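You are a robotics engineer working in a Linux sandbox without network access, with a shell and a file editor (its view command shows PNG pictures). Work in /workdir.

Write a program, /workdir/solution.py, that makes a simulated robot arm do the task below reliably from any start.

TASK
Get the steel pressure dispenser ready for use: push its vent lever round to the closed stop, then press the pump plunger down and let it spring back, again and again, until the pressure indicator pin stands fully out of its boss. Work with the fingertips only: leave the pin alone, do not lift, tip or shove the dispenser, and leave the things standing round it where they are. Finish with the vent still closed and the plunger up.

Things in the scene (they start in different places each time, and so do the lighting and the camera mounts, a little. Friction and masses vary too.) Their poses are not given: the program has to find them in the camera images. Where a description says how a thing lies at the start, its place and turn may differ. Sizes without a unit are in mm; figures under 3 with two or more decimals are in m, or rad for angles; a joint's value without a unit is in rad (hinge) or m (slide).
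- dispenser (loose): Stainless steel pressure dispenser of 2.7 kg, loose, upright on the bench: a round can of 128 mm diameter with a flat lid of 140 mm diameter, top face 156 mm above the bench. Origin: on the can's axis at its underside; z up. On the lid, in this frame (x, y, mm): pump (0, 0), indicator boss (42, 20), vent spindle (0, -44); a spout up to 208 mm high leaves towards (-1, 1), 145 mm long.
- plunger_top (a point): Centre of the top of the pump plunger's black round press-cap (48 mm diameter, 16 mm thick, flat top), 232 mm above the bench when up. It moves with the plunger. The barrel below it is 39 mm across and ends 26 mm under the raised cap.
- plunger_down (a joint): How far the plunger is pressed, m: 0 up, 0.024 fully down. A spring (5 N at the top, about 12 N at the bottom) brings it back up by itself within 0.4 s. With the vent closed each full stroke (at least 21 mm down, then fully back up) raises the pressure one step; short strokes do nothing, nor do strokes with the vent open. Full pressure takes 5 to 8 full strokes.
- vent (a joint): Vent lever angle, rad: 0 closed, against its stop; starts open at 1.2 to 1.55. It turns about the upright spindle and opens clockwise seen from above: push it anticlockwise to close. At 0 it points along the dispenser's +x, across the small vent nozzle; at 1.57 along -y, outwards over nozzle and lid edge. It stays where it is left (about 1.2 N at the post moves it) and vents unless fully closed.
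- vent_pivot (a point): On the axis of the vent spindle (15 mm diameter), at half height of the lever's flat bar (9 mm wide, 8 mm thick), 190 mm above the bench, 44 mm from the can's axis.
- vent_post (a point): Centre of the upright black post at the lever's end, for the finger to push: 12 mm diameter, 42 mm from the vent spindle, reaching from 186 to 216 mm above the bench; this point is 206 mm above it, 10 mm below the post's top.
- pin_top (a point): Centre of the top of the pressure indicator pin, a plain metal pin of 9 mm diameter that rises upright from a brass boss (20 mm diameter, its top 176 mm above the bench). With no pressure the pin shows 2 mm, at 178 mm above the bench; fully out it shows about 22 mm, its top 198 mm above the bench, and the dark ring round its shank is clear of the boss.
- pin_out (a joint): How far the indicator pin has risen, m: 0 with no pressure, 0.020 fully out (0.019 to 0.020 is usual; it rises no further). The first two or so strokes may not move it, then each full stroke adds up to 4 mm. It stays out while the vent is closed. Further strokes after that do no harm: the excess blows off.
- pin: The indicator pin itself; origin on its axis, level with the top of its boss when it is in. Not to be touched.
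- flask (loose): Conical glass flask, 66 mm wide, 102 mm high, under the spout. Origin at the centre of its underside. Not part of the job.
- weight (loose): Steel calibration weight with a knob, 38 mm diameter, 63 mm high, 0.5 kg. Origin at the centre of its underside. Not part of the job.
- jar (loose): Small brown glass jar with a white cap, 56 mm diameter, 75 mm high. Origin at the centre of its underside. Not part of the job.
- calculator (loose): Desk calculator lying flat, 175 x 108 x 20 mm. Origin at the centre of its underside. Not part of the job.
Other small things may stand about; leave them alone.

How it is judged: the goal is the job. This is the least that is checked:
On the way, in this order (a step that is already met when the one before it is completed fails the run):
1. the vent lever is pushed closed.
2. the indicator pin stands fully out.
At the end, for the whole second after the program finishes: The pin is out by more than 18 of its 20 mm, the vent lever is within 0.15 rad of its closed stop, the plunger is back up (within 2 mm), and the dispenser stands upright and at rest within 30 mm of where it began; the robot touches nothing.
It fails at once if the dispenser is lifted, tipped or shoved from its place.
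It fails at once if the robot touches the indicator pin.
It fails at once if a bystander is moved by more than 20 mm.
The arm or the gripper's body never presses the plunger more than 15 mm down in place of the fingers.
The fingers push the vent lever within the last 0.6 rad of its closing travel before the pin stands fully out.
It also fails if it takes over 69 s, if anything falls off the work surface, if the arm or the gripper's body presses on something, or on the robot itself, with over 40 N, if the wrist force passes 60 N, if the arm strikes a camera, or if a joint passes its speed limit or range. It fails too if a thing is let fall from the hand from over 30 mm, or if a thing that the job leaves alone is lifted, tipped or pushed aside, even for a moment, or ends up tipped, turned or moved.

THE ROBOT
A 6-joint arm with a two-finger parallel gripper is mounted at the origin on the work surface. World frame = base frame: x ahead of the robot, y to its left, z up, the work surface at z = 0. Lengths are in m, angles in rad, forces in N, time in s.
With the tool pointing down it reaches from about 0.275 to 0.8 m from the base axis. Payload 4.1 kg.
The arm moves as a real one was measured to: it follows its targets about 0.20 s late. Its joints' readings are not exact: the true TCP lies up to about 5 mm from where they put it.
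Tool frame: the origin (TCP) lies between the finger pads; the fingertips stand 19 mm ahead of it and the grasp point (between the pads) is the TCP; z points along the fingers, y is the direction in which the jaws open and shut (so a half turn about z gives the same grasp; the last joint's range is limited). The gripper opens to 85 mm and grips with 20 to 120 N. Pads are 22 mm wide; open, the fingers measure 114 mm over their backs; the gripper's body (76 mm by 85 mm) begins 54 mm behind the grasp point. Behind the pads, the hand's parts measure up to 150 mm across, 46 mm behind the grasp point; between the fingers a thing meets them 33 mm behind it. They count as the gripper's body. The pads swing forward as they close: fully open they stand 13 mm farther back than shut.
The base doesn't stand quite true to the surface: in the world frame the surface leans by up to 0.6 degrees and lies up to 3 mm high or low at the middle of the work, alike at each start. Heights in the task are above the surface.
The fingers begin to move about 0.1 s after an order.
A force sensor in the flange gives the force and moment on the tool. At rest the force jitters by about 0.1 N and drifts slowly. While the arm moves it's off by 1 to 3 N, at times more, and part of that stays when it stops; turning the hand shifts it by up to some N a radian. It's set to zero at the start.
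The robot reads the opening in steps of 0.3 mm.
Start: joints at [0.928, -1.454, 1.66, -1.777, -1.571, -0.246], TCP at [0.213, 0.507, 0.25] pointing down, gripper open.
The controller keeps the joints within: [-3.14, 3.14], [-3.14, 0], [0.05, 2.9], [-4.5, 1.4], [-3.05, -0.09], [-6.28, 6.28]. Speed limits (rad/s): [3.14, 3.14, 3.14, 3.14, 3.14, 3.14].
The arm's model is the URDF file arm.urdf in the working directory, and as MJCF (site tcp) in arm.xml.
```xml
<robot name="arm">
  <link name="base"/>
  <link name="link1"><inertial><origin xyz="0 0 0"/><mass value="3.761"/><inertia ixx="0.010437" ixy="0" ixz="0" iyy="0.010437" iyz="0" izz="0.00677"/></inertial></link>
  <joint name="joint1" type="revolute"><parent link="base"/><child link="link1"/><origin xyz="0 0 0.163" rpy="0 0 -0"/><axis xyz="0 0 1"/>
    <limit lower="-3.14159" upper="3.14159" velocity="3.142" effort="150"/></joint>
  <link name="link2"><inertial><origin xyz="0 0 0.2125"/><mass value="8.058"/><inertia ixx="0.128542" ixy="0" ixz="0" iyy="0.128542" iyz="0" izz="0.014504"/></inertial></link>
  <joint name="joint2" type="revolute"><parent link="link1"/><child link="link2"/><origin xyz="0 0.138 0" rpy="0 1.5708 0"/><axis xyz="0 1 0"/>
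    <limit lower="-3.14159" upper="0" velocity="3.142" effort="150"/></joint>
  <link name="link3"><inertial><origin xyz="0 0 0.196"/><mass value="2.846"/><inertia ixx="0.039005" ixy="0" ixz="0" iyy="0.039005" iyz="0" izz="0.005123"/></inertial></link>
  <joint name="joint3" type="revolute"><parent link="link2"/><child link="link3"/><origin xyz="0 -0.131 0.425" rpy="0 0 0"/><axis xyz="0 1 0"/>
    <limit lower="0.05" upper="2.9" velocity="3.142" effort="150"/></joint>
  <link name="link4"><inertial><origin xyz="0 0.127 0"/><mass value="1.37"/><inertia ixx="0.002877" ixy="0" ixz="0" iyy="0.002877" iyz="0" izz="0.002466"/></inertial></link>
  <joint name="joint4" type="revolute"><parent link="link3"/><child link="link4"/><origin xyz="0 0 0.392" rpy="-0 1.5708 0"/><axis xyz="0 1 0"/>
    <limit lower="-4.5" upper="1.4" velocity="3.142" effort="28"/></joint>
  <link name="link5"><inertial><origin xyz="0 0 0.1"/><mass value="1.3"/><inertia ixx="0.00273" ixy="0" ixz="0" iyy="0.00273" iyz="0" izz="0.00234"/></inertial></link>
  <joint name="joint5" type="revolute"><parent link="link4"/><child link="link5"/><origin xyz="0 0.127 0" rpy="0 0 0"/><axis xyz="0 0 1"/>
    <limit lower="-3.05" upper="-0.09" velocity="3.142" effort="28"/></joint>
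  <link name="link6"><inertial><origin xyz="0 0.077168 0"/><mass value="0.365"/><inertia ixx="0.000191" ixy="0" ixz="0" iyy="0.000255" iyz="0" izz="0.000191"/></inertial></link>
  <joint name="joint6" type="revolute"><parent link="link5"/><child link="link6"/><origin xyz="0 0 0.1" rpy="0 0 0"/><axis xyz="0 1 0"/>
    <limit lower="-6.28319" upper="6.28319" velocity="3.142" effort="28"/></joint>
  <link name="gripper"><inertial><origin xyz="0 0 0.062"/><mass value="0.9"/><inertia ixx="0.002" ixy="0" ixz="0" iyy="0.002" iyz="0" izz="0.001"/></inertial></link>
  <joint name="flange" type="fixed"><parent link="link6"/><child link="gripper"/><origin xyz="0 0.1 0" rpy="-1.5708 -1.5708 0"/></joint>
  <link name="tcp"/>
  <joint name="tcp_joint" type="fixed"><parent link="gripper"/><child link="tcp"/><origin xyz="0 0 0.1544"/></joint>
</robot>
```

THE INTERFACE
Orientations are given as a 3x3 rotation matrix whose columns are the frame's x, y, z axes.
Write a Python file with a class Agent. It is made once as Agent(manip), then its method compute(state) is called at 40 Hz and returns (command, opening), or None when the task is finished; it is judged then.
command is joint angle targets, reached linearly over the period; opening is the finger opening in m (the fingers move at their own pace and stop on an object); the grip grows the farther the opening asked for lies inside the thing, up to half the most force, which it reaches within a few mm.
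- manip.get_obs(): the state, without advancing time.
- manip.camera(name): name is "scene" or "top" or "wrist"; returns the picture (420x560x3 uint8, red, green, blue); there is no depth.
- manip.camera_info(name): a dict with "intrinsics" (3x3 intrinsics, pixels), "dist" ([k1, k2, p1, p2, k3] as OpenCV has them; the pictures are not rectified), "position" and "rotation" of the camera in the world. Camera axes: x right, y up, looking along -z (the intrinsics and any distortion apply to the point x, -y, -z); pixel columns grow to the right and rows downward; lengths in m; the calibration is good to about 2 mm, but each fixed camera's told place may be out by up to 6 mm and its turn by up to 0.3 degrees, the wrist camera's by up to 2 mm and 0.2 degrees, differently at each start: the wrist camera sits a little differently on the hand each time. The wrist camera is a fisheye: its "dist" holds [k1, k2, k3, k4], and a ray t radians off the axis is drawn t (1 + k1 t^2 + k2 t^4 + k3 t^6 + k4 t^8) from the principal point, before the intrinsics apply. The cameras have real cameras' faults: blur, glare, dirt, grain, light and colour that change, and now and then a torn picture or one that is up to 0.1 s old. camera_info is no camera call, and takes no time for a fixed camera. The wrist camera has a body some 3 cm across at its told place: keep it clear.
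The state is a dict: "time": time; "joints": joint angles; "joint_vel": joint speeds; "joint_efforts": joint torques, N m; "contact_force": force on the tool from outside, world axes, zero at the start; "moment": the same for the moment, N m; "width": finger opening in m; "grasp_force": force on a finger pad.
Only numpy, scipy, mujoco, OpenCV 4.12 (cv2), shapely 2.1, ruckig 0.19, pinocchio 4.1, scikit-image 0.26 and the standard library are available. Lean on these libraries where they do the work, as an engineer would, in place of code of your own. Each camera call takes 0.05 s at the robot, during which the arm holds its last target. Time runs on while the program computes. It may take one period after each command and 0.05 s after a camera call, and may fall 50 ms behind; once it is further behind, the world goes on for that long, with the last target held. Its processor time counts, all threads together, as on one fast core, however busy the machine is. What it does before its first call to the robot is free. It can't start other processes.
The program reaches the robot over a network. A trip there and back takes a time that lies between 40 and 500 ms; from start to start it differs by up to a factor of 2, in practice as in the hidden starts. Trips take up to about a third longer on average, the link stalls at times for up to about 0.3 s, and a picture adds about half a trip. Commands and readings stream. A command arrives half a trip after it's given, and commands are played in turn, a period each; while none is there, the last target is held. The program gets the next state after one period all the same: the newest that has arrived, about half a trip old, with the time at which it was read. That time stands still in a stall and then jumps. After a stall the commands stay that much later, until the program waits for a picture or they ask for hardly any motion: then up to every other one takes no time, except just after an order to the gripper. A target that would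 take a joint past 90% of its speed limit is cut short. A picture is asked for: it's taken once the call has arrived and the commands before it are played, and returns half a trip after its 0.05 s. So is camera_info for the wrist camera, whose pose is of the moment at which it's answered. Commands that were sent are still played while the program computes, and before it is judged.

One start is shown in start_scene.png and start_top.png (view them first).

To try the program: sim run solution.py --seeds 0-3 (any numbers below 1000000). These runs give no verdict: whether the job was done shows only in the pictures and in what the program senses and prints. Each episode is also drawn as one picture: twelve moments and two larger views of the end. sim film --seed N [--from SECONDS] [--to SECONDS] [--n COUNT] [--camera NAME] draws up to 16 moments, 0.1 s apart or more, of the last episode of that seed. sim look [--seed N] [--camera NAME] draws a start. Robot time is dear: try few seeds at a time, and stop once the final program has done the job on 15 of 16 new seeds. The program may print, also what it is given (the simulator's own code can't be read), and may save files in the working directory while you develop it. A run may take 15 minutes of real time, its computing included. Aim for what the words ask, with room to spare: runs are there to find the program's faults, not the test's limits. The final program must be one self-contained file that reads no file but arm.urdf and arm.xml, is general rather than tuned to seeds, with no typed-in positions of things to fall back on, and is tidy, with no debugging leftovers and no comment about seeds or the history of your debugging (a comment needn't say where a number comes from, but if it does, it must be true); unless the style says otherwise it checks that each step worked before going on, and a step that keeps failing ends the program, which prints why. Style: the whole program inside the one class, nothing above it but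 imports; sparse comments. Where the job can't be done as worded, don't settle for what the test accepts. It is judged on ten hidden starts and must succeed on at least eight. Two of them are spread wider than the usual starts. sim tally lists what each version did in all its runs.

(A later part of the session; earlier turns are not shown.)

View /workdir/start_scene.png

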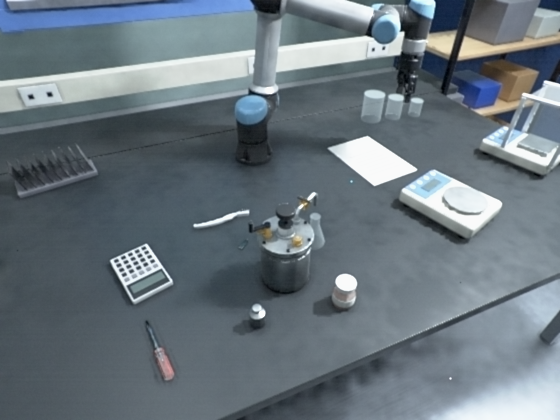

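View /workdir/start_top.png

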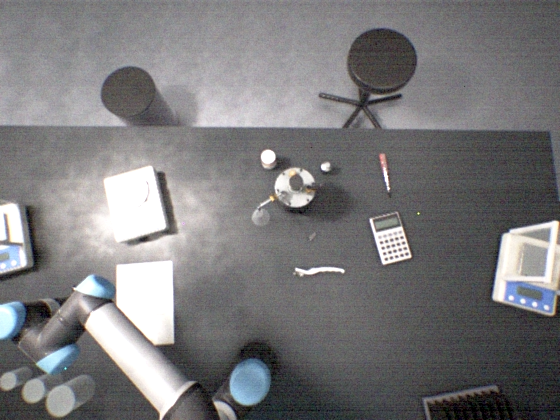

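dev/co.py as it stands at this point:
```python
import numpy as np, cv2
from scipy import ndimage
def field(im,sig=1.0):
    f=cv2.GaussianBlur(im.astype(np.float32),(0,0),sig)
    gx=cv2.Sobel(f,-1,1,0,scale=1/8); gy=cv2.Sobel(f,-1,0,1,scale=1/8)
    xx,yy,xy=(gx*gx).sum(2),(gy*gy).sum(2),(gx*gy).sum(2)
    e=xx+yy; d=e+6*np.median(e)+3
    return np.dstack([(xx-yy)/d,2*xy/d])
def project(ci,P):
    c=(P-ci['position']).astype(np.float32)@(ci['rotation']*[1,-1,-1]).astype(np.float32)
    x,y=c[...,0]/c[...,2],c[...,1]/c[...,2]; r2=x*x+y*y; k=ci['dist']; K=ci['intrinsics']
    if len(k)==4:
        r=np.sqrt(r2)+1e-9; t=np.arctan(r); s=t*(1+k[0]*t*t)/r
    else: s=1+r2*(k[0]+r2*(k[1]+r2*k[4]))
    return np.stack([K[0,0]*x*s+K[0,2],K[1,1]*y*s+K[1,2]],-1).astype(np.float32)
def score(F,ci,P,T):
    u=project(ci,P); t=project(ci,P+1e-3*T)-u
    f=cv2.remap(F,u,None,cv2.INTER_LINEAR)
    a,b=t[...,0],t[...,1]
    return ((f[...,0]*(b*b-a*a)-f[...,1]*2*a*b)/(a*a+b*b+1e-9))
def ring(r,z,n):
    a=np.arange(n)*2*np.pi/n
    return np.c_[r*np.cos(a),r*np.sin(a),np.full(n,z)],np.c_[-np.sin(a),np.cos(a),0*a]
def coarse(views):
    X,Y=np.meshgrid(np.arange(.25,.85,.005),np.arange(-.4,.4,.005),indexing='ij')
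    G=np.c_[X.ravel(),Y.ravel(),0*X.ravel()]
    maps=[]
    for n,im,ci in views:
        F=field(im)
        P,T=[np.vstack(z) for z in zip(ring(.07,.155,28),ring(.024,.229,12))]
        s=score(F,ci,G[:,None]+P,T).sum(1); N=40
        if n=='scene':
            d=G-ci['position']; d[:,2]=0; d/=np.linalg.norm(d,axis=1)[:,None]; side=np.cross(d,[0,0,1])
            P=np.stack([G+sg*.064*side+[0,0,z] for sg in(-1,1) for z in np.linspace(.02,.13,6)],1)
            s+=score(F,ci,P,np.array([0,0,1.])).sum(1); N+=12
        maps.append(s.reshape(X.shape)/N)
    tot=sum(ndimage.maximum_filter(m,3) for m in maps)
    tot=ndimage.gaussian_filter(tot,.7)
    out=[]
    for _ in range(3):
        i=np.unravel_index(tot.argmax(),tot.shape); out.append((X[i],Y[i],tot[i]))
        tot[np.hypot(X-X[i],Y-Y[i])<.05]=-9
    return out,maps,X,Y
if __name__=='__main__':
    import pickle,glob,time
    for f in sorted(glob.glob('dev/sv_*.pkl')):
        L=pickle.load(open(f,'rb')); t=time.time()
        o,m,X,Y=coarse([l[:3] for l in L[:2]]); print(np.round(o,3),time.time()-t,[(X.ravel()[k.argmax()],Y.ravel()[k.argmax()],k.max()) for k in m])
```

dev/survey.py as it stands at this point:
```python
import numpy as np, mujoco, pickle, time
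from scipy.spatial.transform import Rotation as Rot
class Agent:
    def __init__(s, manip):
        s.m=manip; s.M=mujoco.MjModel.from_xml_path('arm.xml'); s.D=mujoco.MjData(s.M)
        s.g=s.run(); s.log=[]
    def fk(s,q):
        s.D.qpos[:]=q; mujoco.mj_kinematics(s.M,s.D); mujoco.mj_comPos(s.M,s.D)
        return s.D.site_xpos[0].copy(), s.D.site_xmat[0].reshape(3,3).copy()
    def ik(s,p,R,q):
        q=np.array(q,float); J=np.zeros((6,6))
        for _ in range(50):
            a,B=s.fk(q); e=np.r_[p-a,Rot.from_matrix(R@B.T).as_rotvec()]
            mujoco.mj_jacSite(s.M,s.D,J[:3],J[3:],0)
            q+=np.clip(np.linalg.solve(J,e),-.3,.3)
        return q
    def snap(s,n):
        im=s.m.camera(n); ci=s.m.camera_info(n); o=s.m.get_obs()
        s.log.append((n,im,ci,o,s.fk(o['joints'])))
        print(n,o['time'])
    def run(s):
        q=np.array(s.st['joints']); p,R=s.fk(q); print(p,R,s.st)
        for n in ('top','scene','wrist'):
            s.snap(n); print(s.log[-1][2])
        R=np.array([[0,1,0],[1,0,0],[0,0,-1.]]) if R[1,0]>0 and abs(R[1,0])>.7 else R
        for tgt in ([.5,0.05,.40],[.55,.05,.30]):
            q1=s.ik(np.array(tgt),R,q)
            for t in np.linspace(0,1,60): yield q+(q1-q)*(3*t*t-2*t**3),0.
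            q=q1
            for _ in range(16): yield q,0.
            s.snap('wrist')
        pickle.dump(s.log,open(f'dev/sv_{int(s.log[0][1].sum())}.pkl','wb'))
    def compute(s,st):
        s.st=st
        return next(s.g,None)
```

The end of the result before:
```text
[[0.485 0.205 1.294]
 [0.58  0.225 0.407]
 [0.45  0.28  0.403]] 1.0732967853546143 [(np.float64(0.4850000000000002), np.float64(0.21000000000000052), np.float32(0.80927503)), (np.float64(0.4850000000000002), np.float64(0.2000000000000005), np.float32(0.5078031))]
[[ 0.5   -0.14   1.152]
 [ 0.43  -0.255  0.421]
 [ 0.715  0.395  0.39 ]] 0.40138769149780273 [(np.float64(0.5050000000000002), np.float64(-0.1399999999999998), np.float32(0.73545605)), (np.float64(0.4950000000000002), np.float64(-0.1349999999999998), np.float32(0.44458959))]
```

```bash
cd /workdir; python - <<'E'
co=open('dev/co.py').read().split("if __name__")[0]
s=open('dev/survey.py').read()
a=s.index('    def run(s)'); b=s.index('    def compute')
s=s[:a]+'''    def run(s):
        q=np.array(s.st['joints'])
        for n in ('top','scene'): s.snap(n)
        o,*_=coarse([l[:3] for l in s.log]); print(o); c=np.array([o[0][0],o[0][1],.18])
        cam=np.array([.0644,-.01155,-.1232]); ax=np.array([-.2,0,.98])
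        for yaw,tilt,d,T in ((1.2,0,.29,80),(1.2,.0,.23,30),(2.6,.3,.23,60),(1.2,.6,.24,60),(-.3,.6,.24,70)):
            R=Rot.from_euler('ZY',[yaw,tilt]).as_matrix()@np.diag([1,-1,-1.])
            p=c-R@(ax*d+cam); print(p)
            q1=s.ik(p,R,q)
            for t in np.linspace(0,1,T): yield q+(q1-q)*(3*t*t-2*t**3),0.085
            q=q1
            for _ in range(16): yield q,0.085
            s.snap('wrist')
        pickle.dump(s.log,open(f'dev/s2_{int(s.log[0][1].sum())}.pkl','wb'))
'''+s[b:]
open('dev/survey2.py','w').write(co+s)
import numpy as np
from scipy.spatial.transform import Rotation as Rot
cam=np.array([.0644,-.01155,-.1232]); ax=np.array([-.2,0,.98])
for tilt,d in ((0,.29),(0,.23),(.3,.23),(.6,.24)):
    R=Rot.from_euler('ZY',[0,tilt]).as_matrix()@np.diag([1,-1,-1.]); p=np.array([0,0,.18])-R@(ax*d+cam); print(p,p+R@cam,p+R@[0,0,.006])
E
```

```text
[-0.0064  -0.01155  0.341  ] [0.058  0.     0.4642] [-0.0064  -0.01155  0.335  ]
[-0.0184  -0.01155  0.2822 ] [0.046  0.     0.4054] [-0.0184  -0.01155  0.2762 ]
[ 0.01262397 -0.01155     0.28307296] [0.11055573 0.         0.38173892] [ 0.01085085 -0.01155     0.27734094]
[ 0.04970445 -0.01155     0.28169773] [0.17242002 0.         0.3470161 ] [ 0.0463166  -0.01155     0.27674571]
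```

```bash
cd /workdir; sim run dev/survey2.py --seeds 2-4 | grep -v '^    \[\|wrist [0-9]'; python -c "
import cv2,numpy as np,pickle,glob
for i,f in enumerate(sorted(glob.glob('dev/s2_*.pkl'))):
    L=pickle.load(open(f,'rb'))
    ims=[cv2.resize(l[1][:380,60:500,::-1],None,fx=2,fy=2,interpolation=cv2.INTER_CUBIC) for l in L[3:]]
    cv2.imwrite(f'dev/a{i}.png',np.vstack([np.hstack(ims[:2]),np.hstack(ims[2:])]))
"
```

View /workdir/dev/a0.png

View /workdir/dev/a1.png

View /workdir/dev/a2.png

```text
seed 2: ran (13.01 s, 0.56 s of it while the program computed)
  peaks (forces smoothed over 0.04 s; joint_speed as a share of its limit): {'wrist_N': 1.24, 'joint_speed': 0.56}
  printed:
    top 0.225
    scene 0.35
seed 3: ran (12.73 s, 0.42 s of it while the program computed)
  peaks (forces smoothed over 0.04 s; joint_speed as a share of its limit): {'wrist_N': 1.12, 'joint_speed': 0.54}
  printed:
    top 0.1167
    scene 0.2833
seed 4: ran (13.06 s, 0.52 s of it while the program computed)
  peaks (forces smoothed over 0.04 s; joint_speed as a share of its limit): {'wrist_N': 1.29, 'joint_speed': 0.53}
  printed:
    top 0.1417
    scene 0.3
seed 2 drawn, picture: /workdir/pics/film_5_2.png
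seed 3 drawn, picture: /workdir/pics/film_5_3.png
seed 4 drawn, picture: /workdir/pics/film_5_4.png
3 run
```

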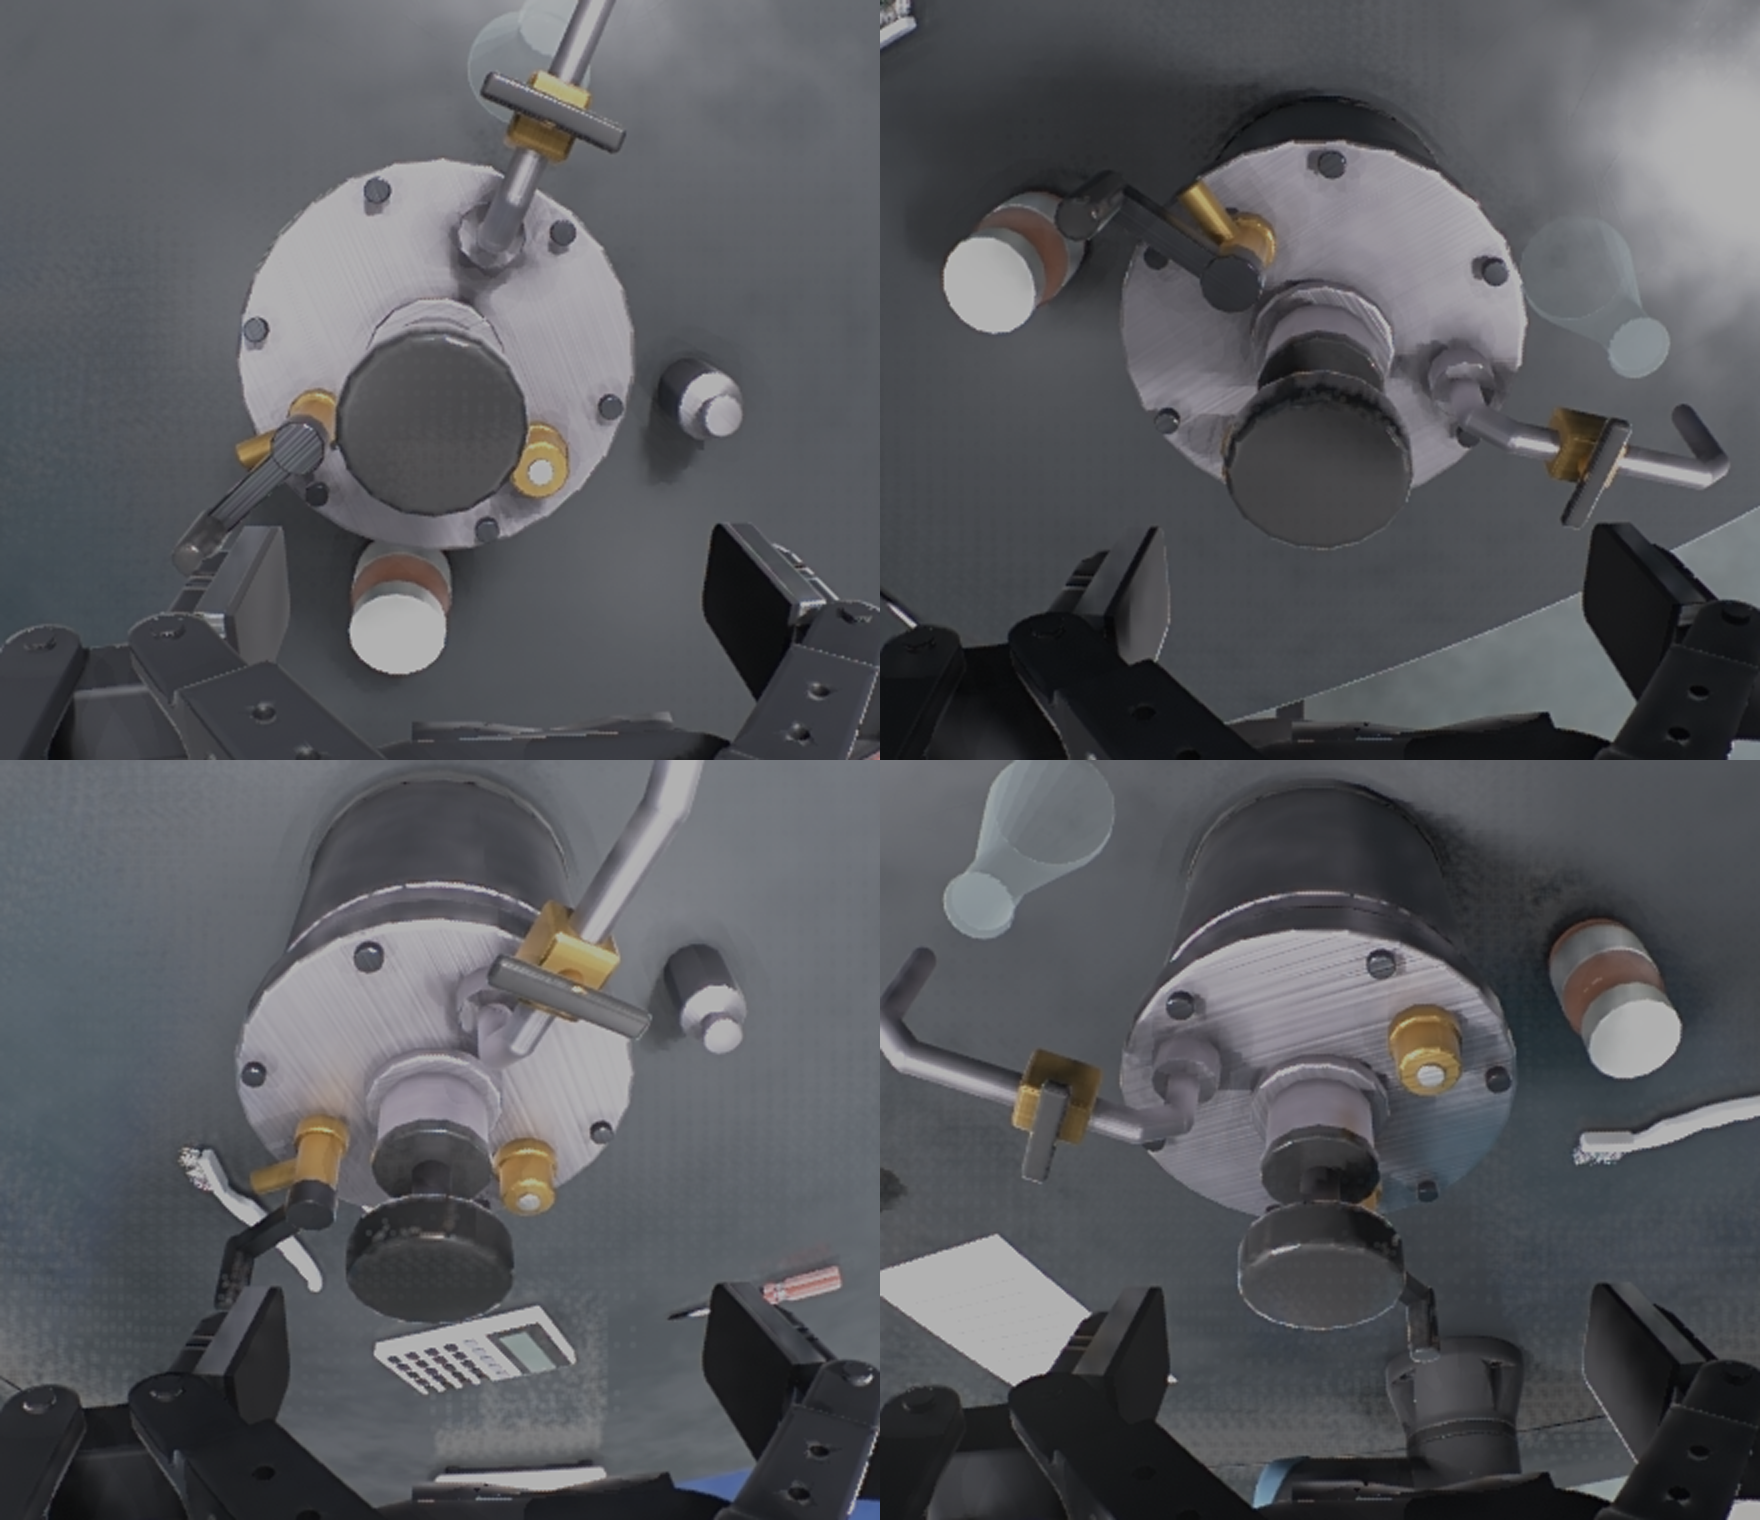

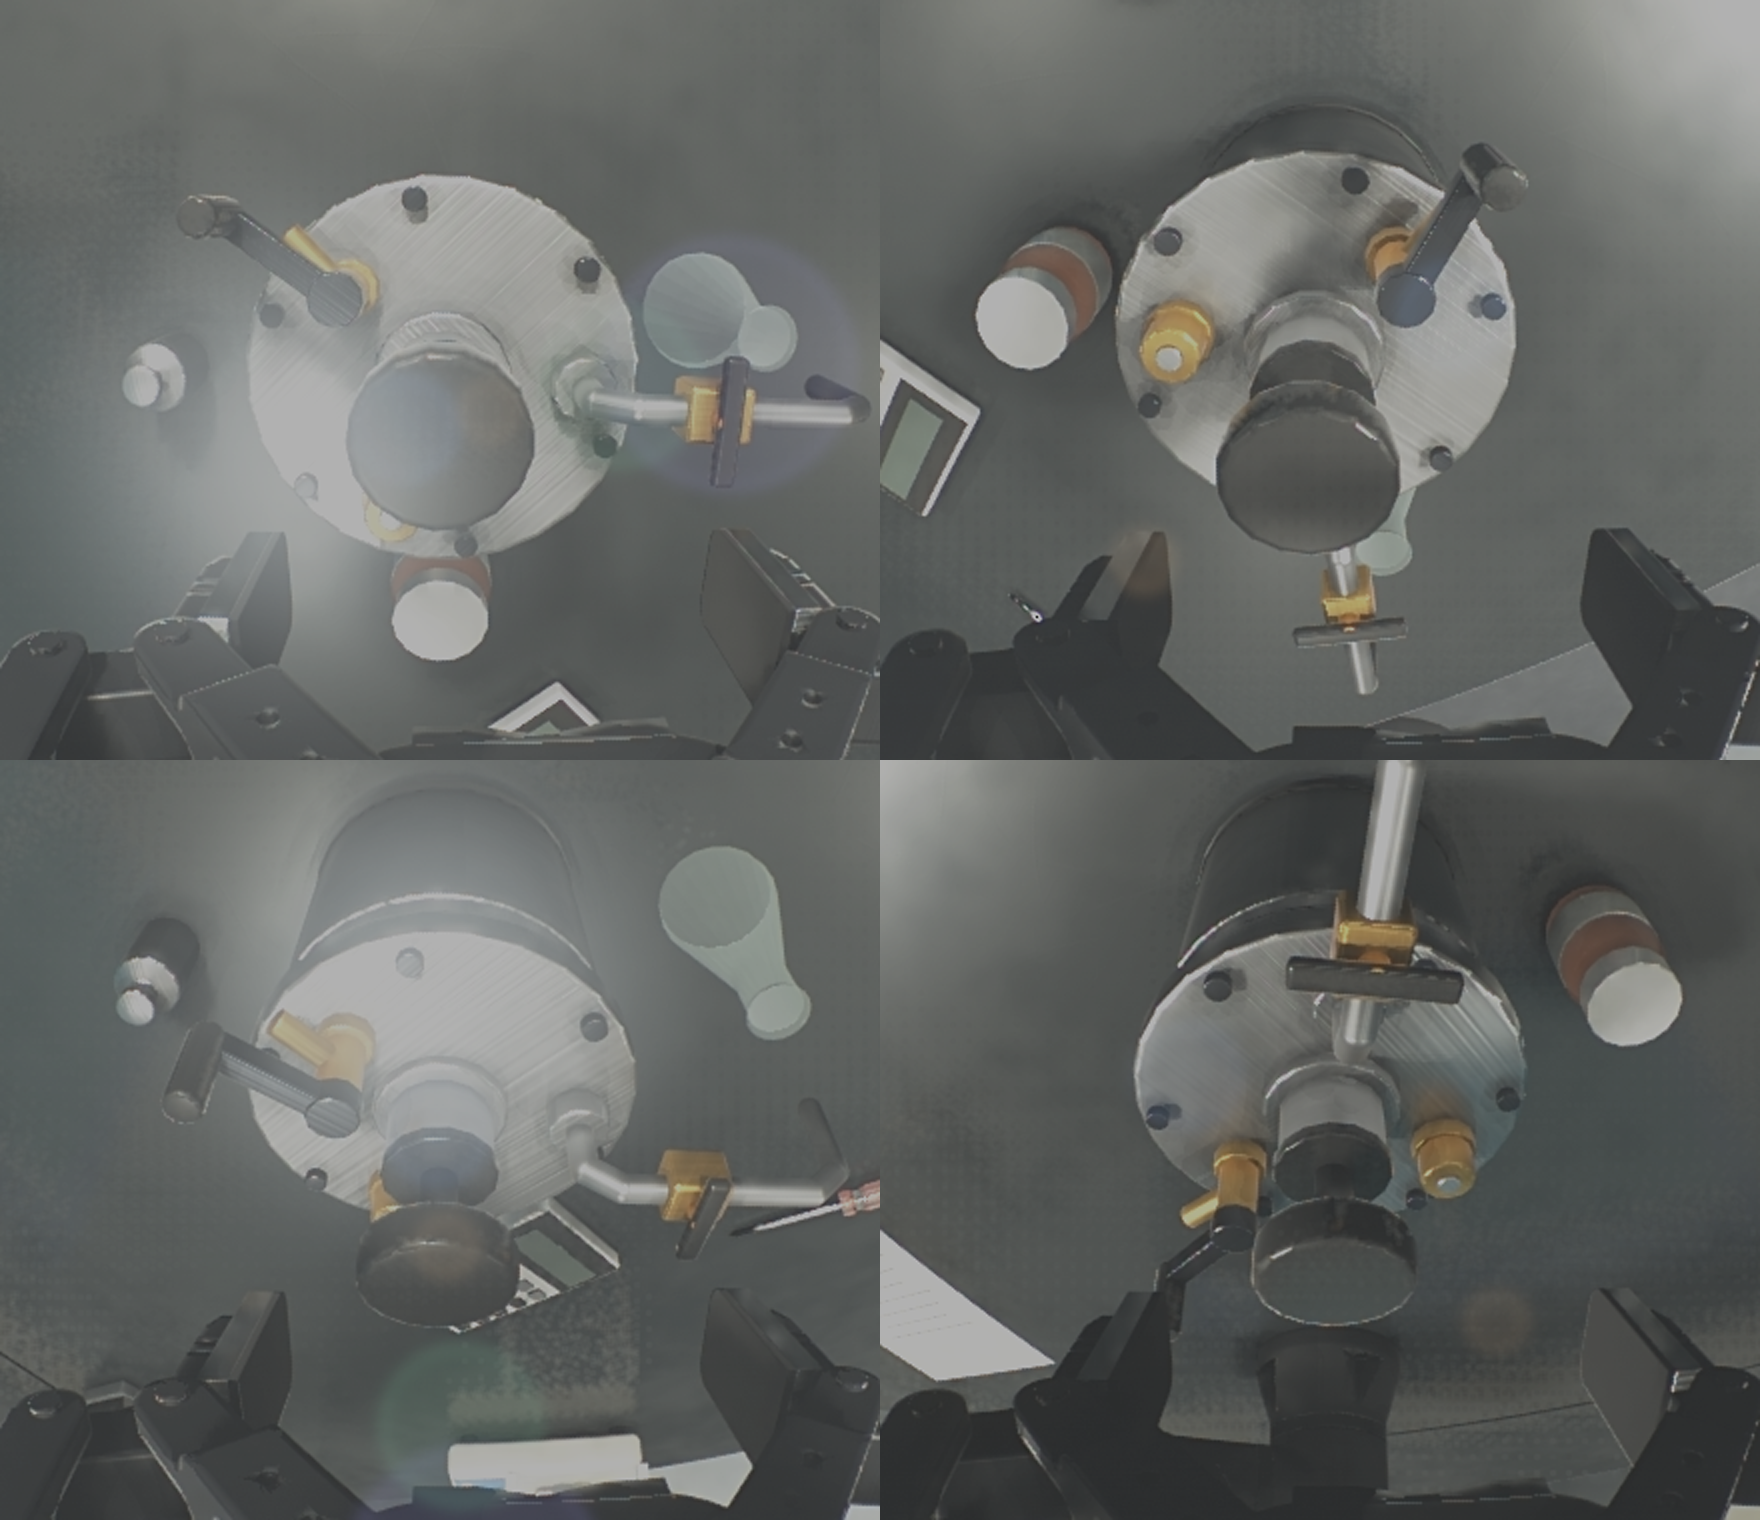

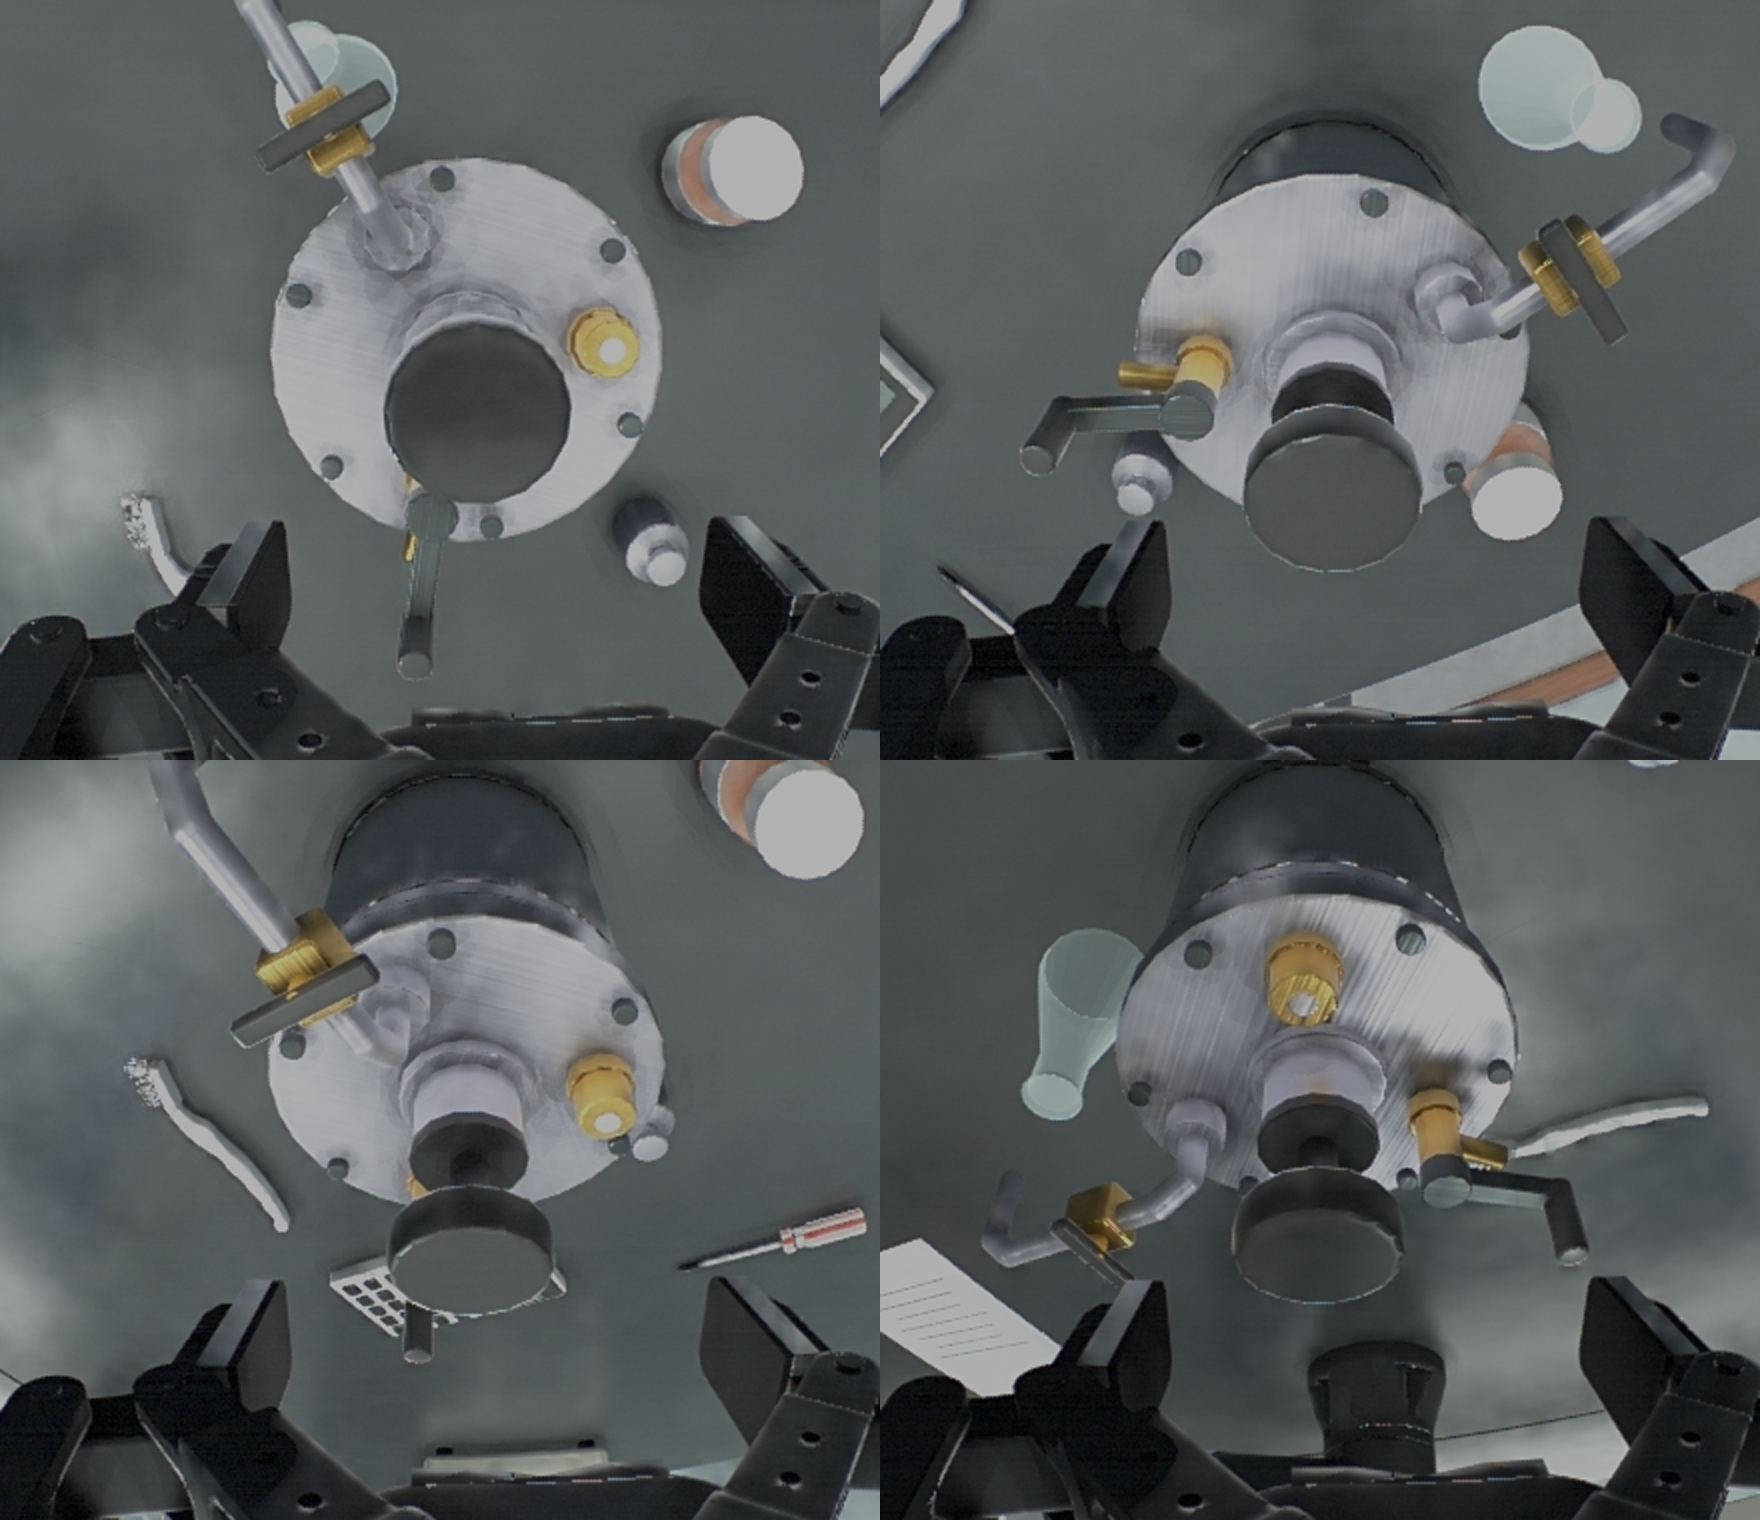

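```bash
cd /workdir; cat > dev/meas.py <<'E'
import sys; sys.path.insert(0,'dev')
from co import *
import pickle,glob
from scipy.optimize import minimize
rows=[]
for f in sorted(glob.glob('dev/s2_*.pkl')):
    L=pickle.load(open(f,'rb')); o,*_=coarse([l[:3] for l in L[:2]]); print(np.round(o,3).tolist())
    P,T=[np.vstack(z) for z in zip(ring(.0696,.156,90),ring(.0238,.231,40))]
    for l in L[2:4]:
        F=field(l[1],1.2)
        G=np.stack(np.meshgrid(np.arange(-.02,.02,.001),np.arange(-.02,.02,.001),np.arange(-.009,.01,.003)),-1).reshape(-1,3)+[o[0][0],o[0][1],0]
        g=G[score(F,l[2],G[:,None]+P,T).mean(1).argmax()]
        r=minimize(lambda d:-score(F,l[2],(g+d/1e3+P)[None],T).mean(),np.zeros(3),method='Nelder-Mead',options=dict(initial_simplex=np.r_[np.zeros((1,3)),np.eye(3)],xatol=.02))
        g=g+r.x/1e3; print(g.round(4),r.fun)
        if l is L[2]:
            X,Y=np.meshgrid(np.arange(-300,300)/2500,-np.arange(-300,300)/2500)
            rows.append(np.hstack([cv2.remap(l[1][...,::-1].copy(),project(l[2],g+np.dstack([X,Y,0*X+z])),None,cv2.INTER_CUBIC) for z in (.160,.176,.195)]))
cv2.imwrite('dev/a.png',np.vstack(rows))
E
python dev/meas.py
```

View /workdir/dev/a.png

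```text
[[0.565, -0.015, 1.175], [0.47, -0.11, 0.373], [0.285, 0.395, 0.37]]
[ 0.5631 -0.0157  0.0013] -0.8114894032478333
[ 0.563  -0.0153  0.002 ] -0.7623115181922913
[[0.5, -0.14, 1.152], [0.43, -0.255, 0.421], [0.715, 0.395, 0.39]]
[ 0.4984 -0.1464 -0.0013] -0.7510740160942078
[ 0.4984 -0.1461 -0.001 ] -0.7597985863685608
[[0.55, -0.1, 1.392], [0.49, -0.085, 0.449], [0.555, -0.24, 0.42]]
[ 0.5598 -0.1038 -0.0006] -0.8629336953163147
[ 0.5595 -0.1033 -0.0026] -0.8222196102142334
```

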